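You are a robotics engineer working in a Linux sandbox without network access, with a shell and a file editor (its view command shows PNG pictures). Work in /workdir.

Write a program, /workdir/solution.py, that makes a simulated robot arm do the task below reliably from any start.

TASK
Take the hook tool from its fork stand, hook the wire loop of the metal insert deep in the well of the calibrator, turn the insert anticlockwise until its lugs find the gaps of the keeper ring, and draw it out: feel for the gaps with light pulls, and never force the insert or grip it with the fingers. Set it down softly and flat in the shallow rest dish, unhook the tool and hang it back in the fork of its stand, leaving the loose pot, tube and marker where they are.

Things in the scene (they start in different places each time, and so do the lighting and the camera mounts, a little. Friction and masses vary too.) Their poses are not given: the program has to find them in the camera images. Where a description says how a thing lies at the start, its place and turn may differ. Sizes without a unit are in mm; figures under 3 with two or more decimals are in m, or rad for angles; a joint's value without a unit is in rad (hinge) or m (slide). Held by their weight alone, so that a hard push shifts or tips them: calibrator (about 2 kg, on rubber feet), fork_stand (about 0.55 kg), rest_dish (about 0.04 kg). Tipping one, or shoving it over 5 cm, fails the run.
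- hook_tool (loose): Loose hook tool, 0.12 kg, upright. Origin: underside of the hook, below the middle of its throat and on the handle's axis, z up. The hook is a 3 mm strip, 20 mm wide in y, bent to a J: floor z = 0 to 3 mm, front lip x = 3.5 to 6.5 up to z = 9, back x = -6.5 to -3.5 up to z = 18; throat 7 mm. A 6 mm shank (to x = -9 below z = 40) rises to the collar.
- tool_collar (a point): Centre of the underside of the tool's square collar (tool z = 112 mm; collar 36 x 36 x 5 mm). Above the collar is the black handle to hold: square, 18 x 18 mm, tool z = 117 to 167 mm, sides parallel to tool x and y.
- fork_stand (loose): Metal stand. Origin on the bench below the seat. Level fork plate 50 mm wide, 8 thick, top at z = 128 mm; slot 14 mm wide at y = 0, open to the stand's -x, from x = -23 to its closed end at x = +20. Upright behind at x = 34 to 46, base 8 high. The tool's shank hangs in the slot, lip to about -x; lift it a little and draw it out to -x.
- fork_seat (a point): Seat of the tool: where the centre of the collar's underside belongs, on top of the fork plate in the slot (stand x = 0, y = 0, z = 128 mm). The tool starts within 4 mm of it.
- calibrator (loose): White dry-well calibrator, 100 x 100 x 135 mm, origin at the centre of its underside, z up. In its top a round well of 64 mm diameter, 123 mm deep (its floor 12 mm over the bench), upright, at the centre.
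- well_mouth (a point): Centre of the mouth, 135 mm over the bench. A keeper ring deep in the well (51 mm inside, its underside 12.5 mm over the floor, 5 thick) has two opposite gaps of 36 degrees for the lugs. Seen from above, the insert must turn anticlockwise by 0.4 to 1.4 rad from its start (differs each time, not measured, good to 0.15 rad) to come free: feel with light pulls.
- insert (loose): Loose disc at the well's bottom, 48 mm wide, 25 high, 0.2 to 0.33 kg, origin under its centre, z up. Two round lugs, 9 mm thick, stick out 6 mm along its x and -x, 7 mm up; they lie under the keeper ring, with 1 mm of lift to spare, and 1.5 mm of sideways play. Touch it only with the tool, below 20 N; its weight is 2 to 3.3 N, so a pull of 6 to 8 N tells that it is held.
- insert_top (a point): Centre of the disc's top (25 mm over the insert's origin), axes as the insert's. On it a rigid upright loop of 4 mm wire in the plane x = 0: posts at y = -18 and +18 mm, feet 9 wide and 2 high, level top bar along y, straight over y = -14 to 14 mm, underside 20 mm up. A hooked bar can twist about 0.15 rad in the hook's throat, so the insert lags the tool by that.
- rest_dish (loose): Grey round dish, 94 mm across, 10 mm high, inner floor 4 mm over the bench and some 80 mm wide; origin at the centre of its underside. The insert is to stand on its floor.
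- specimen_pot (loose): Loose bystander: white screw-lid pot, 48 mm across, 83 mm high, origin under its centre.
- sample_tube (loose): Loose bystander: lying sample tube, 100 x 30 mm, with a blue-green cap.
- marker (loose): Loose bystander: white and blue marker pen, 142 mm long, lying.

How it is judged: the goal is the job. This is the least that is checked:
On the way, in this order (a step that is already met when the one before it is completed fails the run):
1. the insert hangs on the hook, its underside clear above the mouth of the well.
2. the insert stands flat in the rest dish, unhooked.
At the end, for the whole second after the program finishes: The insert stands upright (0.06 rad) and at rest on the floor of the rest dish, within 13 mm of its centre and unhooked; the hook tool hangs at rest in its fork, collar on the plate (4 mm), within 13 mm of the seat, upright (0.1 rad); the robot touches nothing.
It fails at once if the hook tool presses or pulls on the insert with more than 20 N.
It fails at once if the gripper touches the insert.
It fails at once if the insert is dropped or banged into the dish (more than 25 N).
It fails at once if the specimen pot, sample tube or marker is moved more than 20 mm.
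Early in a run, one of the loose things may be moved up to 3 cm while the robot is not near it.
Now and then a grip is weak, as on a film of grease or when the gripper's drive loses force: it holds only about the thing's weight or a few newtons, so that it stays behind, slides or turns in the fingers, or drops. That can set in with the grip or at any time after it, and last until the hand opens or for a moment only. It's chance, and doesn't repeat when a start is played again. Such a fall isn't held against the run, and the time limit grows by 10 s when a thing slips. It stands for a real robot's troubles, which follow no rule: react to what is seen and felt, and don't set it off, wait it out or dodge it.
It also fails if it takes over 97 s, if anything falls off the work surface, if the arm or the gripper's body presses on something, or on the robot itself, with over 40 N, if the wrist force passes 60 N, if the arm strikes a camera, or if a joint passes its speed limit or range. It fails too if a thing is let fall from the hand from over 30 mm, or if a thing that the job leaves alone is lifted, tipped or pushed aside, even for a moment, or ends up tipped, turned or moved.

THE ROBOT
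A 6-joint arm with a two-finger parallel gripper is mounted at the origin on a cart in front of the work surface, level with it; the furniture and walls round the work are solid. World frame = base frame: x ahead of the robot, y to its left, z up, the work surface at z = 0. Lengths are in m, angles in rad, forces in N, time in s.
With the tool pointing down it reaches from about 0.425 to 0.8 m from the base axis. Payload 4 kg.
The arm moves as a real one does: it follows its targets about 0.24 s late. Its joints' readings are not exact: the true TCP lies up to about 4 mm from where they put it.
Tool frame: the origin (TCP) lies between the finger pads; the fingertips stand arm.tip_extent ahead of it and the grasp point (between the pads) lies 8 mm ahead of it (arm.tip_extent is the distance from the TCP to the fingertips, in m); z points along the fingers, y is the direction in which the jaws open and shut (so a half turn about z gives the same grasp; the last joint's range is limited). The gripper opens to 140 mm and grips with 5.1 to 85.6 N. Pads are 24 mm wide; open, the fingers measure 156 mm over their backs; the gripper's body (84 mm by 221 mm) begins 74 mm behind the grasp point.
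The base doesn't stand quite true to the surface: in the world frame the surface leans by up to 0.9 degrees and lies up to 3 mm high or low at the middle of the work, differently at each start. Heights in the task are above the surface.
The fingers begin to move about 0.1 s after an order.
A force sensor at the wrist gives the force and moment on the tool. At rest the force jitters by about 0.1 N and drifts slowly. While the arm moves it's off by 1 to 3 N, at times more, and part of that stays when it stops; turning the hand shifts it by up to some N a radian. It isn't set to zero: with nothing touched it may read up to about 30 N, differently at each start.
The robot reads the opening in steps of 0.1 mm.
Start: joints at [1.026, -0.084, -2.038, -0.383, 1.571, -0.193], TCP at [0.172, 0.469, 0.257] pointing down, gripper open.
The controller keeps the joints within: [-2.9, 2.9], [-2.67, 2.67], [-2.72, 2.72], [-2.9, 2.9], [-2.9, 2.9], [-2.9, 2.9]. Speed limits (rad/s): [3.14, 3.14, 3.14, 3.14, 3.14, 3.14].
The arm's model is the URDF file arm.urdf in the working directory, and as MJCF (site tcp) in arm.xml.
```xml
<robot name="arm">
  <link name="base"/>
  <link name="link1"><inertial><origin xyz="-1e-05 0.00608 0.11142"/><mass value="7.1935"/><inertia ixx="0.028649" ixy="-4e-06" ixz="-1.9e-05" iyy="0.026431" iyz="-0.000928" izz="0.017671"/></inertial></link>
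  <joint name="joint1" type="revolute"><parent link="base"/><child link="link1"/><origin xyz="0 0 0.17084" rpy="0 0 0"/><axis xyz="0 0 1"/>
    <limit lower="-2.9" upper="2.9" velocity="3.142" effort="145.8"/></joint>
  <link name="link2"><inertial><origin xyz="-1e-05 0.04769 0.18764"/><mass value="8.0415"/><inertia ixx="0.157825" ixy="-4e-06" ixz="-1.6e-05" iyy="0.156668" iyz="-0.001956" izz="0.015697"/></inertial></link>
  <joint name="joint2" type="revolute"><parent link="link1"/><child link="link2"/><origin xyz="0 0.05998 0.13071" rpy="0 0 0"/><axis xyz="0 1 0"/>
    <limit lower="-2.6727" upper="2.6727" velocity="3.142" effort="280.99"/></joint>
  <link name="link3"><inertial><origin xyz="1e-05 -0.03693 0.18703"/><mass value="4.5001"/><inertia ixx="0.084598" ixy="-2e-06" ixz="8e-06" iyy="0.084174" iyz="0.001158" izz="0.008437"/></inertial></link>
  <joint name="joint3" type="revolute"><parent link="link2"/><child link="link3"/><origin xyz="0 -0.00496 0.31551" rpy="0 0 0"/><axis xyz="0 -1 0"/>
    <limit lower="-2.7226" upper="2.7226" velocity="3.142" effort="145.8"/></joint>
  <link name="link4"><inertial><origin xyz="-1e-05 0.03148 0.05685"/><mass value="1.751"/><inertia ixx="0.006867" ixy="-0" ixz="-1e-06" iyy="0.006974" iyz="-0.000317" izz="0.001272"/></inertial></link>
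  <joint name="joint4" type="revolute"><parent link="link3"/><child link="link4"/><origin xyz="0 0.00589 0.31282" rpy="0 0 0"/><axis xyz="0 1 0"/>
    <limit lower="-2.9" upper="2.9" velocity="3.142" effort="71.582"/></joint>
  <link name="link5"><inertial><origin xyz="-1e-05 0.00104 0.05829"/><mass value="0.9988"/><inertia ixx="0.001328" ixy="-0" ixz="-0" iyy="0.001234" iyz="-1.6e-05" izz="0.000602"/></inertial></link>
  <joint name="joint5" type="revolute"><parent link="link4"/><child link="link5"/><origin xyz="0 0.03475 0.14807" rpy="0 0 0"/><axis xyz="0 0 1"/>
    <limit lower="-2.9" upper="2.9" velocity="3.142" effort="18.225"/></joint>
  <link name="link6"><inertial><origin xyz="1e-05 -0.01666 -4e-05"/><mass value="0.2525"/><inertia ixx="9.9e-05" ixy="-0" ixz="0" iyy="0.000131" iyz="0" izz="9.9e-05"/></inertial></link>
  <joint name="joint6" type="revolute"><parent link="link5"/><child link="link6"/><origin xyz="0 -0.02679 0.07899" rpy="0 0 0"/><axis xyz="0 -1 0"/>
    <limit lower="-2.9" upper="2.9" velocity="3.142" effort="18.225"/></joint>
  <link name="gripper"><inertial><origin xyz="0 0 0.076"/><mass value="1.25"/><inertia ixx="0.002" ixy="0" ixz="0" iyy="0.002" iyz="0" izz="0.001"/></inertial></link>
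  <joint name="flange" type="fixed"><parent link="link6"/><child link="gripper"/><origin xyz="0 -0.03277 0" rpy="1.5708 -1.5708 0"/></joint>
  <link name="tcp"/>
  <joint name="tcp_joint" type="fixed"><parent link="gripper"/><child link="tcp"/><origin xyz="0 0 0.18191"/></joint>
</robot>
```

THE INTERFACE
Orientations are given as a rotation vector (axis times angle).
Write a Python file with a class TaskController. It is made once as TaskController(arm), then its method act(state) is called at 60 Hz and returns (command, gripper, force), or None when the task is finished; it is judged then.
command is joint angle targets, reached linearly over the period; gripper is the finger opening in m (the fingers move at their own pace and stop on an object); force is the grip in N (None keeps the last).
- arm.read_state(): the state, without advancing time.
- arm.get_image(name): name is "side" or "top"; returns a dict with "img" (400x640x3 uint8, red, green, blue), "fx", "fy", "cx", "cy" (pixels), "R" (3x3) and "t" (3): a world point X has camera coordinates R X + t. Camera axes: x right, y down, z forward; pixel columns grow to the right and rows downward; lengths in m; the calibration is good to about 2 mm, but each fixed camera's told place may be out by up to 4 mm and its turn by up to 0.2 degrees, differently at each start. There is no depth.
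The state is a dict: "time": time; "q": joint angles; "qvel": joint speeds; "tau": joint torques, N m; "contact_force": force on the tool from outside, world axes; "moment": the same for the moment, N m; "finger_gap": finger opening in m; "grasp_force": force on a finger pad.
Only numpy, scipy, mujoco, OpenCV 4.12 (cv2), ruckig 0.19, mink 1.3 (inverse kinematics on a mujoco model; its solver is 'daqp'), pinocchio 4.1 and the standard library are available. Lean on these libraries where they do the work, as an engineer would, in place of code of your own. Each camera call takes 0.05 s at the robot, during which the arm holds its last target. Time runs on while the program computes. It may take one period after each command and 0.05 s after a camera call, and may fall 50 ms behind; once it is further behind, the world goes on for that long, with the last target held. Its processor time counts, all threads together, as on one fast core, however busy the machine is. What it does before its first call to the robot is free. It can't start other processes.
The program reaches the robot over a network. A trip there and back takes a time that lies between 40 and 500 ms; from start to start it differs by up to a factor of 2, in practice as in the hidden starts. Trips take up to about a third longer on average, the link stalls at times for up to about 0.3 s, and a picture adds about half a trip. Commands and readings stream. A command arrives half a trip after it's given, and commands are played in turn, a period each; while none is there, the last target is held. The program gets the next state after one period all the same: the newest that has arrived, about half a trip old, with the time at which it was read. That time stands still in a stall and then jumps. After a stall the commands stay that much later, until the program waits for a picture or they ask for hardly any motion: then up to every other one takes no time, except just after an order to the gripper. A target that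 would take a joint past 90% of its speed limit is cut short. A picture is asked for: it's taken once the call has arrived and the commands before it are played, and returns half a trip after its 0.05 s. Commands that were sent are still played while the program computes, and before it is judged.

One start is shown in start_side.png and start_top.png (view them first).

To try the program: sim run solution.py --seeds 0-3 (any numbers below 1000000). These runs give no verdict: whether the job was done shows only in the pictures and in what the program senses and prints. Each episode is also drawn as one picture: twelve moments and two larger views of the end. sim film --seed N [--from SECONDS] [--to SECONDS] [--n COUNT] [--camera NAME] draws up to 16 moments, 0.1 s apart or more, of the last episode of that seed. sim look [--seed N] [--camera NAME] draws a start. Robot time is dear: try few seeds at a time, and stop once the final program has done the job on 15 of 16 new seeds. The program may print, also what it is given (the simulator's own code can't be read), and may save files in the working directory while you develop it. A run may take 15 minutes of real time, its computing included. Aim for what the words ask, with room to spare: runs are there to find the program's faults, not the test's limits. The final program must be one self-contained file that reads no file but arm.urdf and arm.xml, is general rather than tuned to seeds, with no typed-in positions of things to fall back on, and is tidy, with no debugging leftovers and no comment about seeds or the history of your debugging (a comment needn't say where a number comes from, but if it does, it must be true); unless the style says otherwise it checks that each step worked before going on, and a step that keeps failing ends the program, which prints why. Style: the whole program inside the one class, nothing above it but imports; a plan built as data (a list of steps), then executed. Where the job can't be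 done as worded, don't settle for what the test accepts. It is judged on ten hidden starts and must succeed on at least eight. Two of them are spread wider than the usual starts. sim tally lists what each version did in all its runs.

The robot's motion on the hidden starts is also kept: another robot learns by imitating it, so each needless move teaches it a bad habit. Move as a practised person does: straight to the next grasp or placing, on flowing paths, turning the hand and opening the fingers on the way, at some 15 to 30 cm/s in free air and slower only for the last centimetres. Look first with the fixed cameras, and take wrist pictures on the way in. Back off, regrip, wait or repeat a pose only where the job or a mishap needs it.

View /workdir/start_side.png

View /workdir/start_top.png

```bash
cd /workdir; ls -la; cat arm.xml; sim --help; sim run --help; sim look --help; sim film --help; nproc
```

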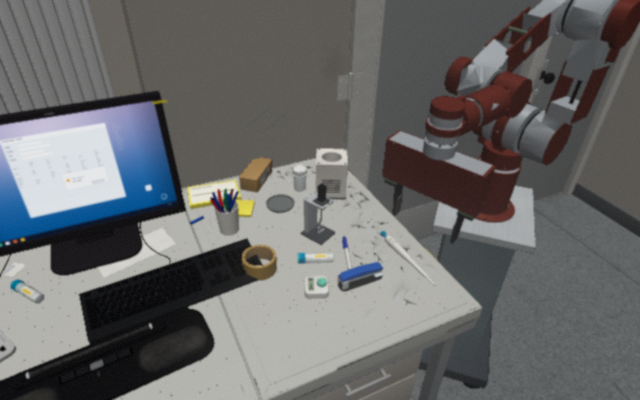

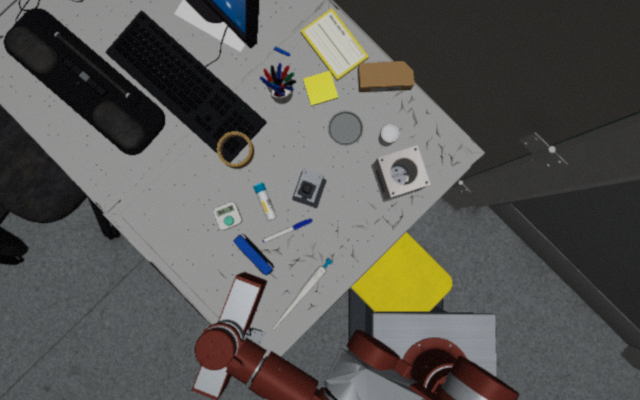

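```text
total 780
drwxr-xr-x  3 agent agent   4096 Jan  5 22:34 .
drwxr-xr-x 23 root  root    4096 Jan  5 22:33 ..
-rw-r--r--  1 agent agent   3069 Jan  1  1970 arm.urdf
-rw-r--r--  1 agent agent   2104 Jan  1  1970 arm.xml
drwxr-xr-x  2 agent agent   4096 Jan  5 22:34 pics
-rw-r--r--  1 agent agent 371050 Jan  1  1970 start_side.png
-rw-r--r--  1 agent agent 404266 Jan  1  1970 start_top.png
<mujoco model="arm">
  <compiler angle="radian" eulerseq="XYZ"/>
  <worldbody>
    <body name="link1" pos="0 0 0.17084" euler="0 0 0">
      <joint name="joint1" axis="0 0 1" range="-2.9 2.9" armature="2.16"/>
      <inertial pos="-1e-05 0.00608 0.11142" mass="7.1935" fullinertia="0.028649 0.026431 0.017671 -4e-06 -1.9e-05 -0.000928"/>
      <body name="link2" pos="0 0.05998 0.13071" euler="0 0 0">
        <joint name="joint2" axis="0 1 0" range="-2.6727 2.6727" armature="5.34"/>
        <inertial pos="-1e-05 0.04769 0.18764" mass="8.0415" fullinertia="0.157825 0.156668 0.015697 -4e-06 -1.6e-05 -0.001956"/>
        <body name="link3" pos="0 -0.00496 0.31551" euler="0 0 0">
          <joint name="joint3" axis="0 -1 0" range="-2.7226 2.7226" armature="1.9"/>
          <inertial pos="1e-05 -0.03693 0.18703" mass="4.5001" fullinertia="0.084598 0.084174 0.008437 -2e-06 8e-06 0.001158"/>
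          <body name="link4" pos="0 0.00589 0.31282" euler="0 0 0">
            <joint name="joint4" axis="0 1 0" range="-2.9 2.9" armature="0.581"/>
            <inertial pos="-1e-05 0.03148 0.05685" mass="1.751" fullinertia="0.006867 0.006974 0.001272 -0 -1e-06 -0.000317"/>
            <body name="link5" pos="0 0.03475 0.14807" euler="0 0 0">
              <joint name="joint5" axis="0 0 1" range="-2.9 2.9" armature="0.115"/>
              <inertial pos="-1e-05 0.00104 0.05829" mass="0.9988" fullinertia="0.001328 0.001234 0.000602 -0 -0 -1.6e-05"/>
              <body name="link6" pos="0 -0.02679 0.07899" euler="0 0 0">
                <joint name="joint6" axis="0 -1 0" range="-2.9 2.9" armature="0.103"/>
                <inertial pos="1e-05 -0.01666 -4e-05" mass="0.2525" fullinertia="9.9e-05 0.000131 9.9e-05 -0 0 0"/>
                <body name="gripper" pos="0 -0.03277 0" euler="1.5708 -1.5708 0">
                  <inertial pos="0 0 0.076" mass="1.25" diaginertia="0.002 0.002 0.001"/>
                  <site name="tcp" pos="0 0 0.18191"/>
                </body>
              </body>
            </body>
          </body>
        </body>
      </body>
    </body>
  </worldbody>
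</mujoco>usage: sim [-h] {run,look,film,tally} ...

positional arguments:
  {run,look,film,tally}

options:
  -h, --help            show this help message and exit
usage: sim run [-h] [--seeds SEEDS] [--film] program

positional arguments:
  program

options:
  -h, --help     show this help message and exit
  --seeds SEEDS
  --film
usage: sim look [-h] [--seed SEED] [--camera CAMERA]

options:
  -h, --help       show this help message and exit
  --seed SEED
  --camera CAMERA
usage: sim film [-h] [--seed SEED] [--from START] [--to STOP] [--n N]
                [--camera CAMERA]

options:
  -h, --help       show this help message and exit
  --seed SEED
  --from START
  --to STOP
  --n N
  --camera CAMERA
4
```

```bash
cd /workdir; mkdir -p data; cat > grab.py <<'E'
import numpy as np, pickle, time, os
class TaskController:
    def __init__(s, arm):
        s.arm=arm
        print([a for a in dir(arm) if not a.startswith('_')], arm.tip_extent)
    def act(s, st):
        d={'state':st}
        for n in ('top','side'):
            d[n]=[s.arm.get_image(n) for _ in range(3)]
            print(n,{k:np.round(v,4).tolist() for k,v in d[n][0].items() if k!='img'}, s.arm.read_state()['time'])
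        k='%08d'%(int(abs(d['top'][0]['t'][0])*1e8))
        pickle.dump(d,open('data/%s.pkl'%k,'wb'))
        print('KEY',k, st)
        return None
E
time sim run grab.py --seeds 0-3; sim tally; ls pics data
```

```text
seed 0: ran (2.22 s)
  peaks (forces smoothed over 0.04 s; joint_speed as a share of its limit): {'wrist_N': 0.06, 'joint_speed': 0.0}
  printed:
    ['IKError', 'get_image', 'read_state', 'tip_extent'] 0.019
    top {'fx': 535.9877, 'fy': 535.9877, 'cx': 313.9075, 'cy': 198.9039, 'R': [[0.0041, -1.0, -0.0065], [-0.9965, -0.0035, -0.0841], [0.084, 0.0068, -0.9964]], 't': [0.3253, 0.4755, 1.3793]} 0.4417
    side {'fx': 451.6163, 'fy': 451.6163, 'cx': 318.8618, 'cy': 204.162, 'R': [[-0.9585, -0.2847, -0.0143], [-0.1591, 0.5761, -0.8017], [0.2364, -0.7662, -0.5975]], 't': [0.516, -0.0133, 1.5166]} 0.8917
    KEY 32528029 {'time': 0.0, 'q': array([ 1.02649966, -0.08379614, -2.03793292, -0.37857683,  1.57084197,
           -0.19257453]), 'qvel': array([ 0.00089604, -0.00119772, -0.00404887, -0.00275845, -0.00385794,
           -0.00014795]), 'tau': array([-1.07084803e-02, -2.62306429e+01,  2.75898114e+01, -6.11237918e+00,
           -1.12950032e-02,  2.17522526e-03]), 'contact_force': array([  3.85514443,   7.37421745, -12.34955752]), 'moment': array([ 0.18481342, -0.23071633, -0.07927802]), 'grasp_force': 0.0, 'finger_gap': 0.140462}
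seed 1: ran (2.66 s)
  peaks (forces smoothed over 0.04 s; joint_speed as a share of its limit): {'wrist_N': 0.09, 'joint_speed': 0.0}
  printed:
    ['IKError', 'get_image', 'read_state', 'tip_extent'] 0.019
    top {'fx': 535.9877, 'fy': 535.9877, 'cx': 313.9075, 'cy': 198.9039, 'R': [[-0.0193, -0.9998, 0.0078], [-0.9987, 0.0189, -0.0473], [0.0471, -0.0087, -0.9988]], 't': [0.3152, 0.4363, 1.3952]} 0.6333
    side {'fx': 451.6163, 'fy': 451.6163, 'cx': 318.8618, 'cy': 204.162, 'R': [[-0.9633, -0.2683, 0.0056], [-0.1672, 0.5838, -0.7945], [0.2099, -0.7663, -0.6072]], 't': [0.5083, -0.0203, 1.5422]} 1.3083
    KEY 31523811 {'time': 0.0, 'q': array([ 1.0266607 , -0.08376511, -2.04723404, -0.37865649,  1.57088176,
           -0.19248287]), 'qvel': array([-0.00186048,  0.00100657, -0.00287694,  0.00049053,  0.00316598,
            0.00311583]), 'tau': array([-3.27979052e-01, -2.57955550e+01,  2.57796492e+01, -6.07428445e+00,
           -1.51666948e-02,  5.03985116e-03]), 'contact_force': array([ 1.08837119, -7.05527512, -3.18518084]), 'moment': array([-0.07306977,  0.03091876, -0.08207115]), 'grasp_force': 0.0, 'finger_gap': 0.140462}
seed 2: ran (2.68 s)
  peaks (forces smoothed over 0.04 s; joint_speed as a share of its limit): {'wrist_N': 0.08, 'joint_speed': 0.0}
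  printed:
    ['IKError', 'get_image', 'read_state', 'tip_extent'] 0.019
    top {'fx': 535.9877, 'fy': 535.9877, 'cx': 313.9075, 'cy': 198.9039, 'R': [[-0.029, -0.9995, -0.0152], [-0.9961, 0.0302, -0.0827], [0.0831, 0.0127, -0.9965]], 't': [0.3279, 0.4477, 1.3994]} 0.65
    side {'fx': 451.6163, 'fy': 451.6163, 'cx': 318.8618, 'cy': 204.162, 'R': [[-0.9578, -0.2864, -0.0253], [-0.1564, 0.5927, -0.7901], [0.2413, -0.7528, -0.6125]], 't': [0.5463, -0.0288, 1.5143]} 1.3167
    KEY 32789846 {'time': 0.0, 'q': array([ 1.02655172, -0.08376174, -2.04714534, -0.37865152,  1.5708072 ,
           -0.19245514]), 'qvel': array([-0.00260879, -0.00119176,  0.0026621 ,  0.00201703,  0.00150696,
           -0.00319196]), 'tau': array([ 6.90553305e-02, -2.63618223e+01,  2.55973487e+01, -6.04190086e+00,
           -8.77230533e-03, -3.96984666e-03]), 'contact_force': array([ -0.28855541,  -2.6677649 , -10.60476778]), 'moment': array([ 0.09147831,  0.14553753, -0.03800401]), 'grasp_force': 0.0, 'finger_gap': 0.140462}
seed 3: ran (2.18 s)
  peaks (forces smoothed over 0.04 s; joint_speed as a share of its limit): {'wrist_N': 0.11, 'joint_speed': 0.0}
  printed:
    ['IKError', 'get_image', 'read_state', 'tip_extent'] 0.019
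    top {'fx': 535.9877, 'fy': 535.9877, 'cx': 313.9075, 'cy': 198.9039, 'R': [[-0.0125, -0.9999, -0.009], [-0.9965, 0.0132, -0.0821], [0.0822, 0.0079, -0.9966]], 't': [0.3217, 0.4493, 1.3937]} 0.4083
    side {'fx': 451.6163, 'fy': 451.6163, 'cx': 318.8618, 'cy': 204.162, 'R': [[-0.9448, -0.3276, 0.0074], [-0.205, 0.5733, -0.7932], [0.2557, -0.751, -0.6089]], 't': [0.5376, -0.0136, 1.5071]} 0.8417
    KEY 32166193 {'time': 0.0, 'q': array([ 1.02639516, -0.08371495, -2.04715865, -0.37866825,  1.57082536,
           -0.19250187]), 'qvel': array([-0.0039577 ,  0.00177149,  0.00070209,  0.00223423, -0.00186713,
           -0.00210797]), 'tau': array([ 3.84111189e-01, -2.66293476e+01,  2.55786307e+01, -6.03253136e+00,
            1.74842648e-02, -6.15475064e-04]), 'contact_force': array([3.48833873, 0.0095589 , 0.37183381]), 'moment': array([-0.00329716, -0.04583279, -0.01895708]), 'grasp_force': 0.0, 'finger_gap': 0.140462}
4 run
version 1, grab.py: 4 runs, on seeds 0-3; peak wrist force 0 N, highest fall 0 mm, largest shift of a thing to be left alone 0 mm
The program as it stands hasn't run.
data:
31523811.pkl
32166193.pkl
32528029.pkl
32789846.pkl

pics:

real	0m5.552s
user	0m0.013s
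sys	0m0.013s
```

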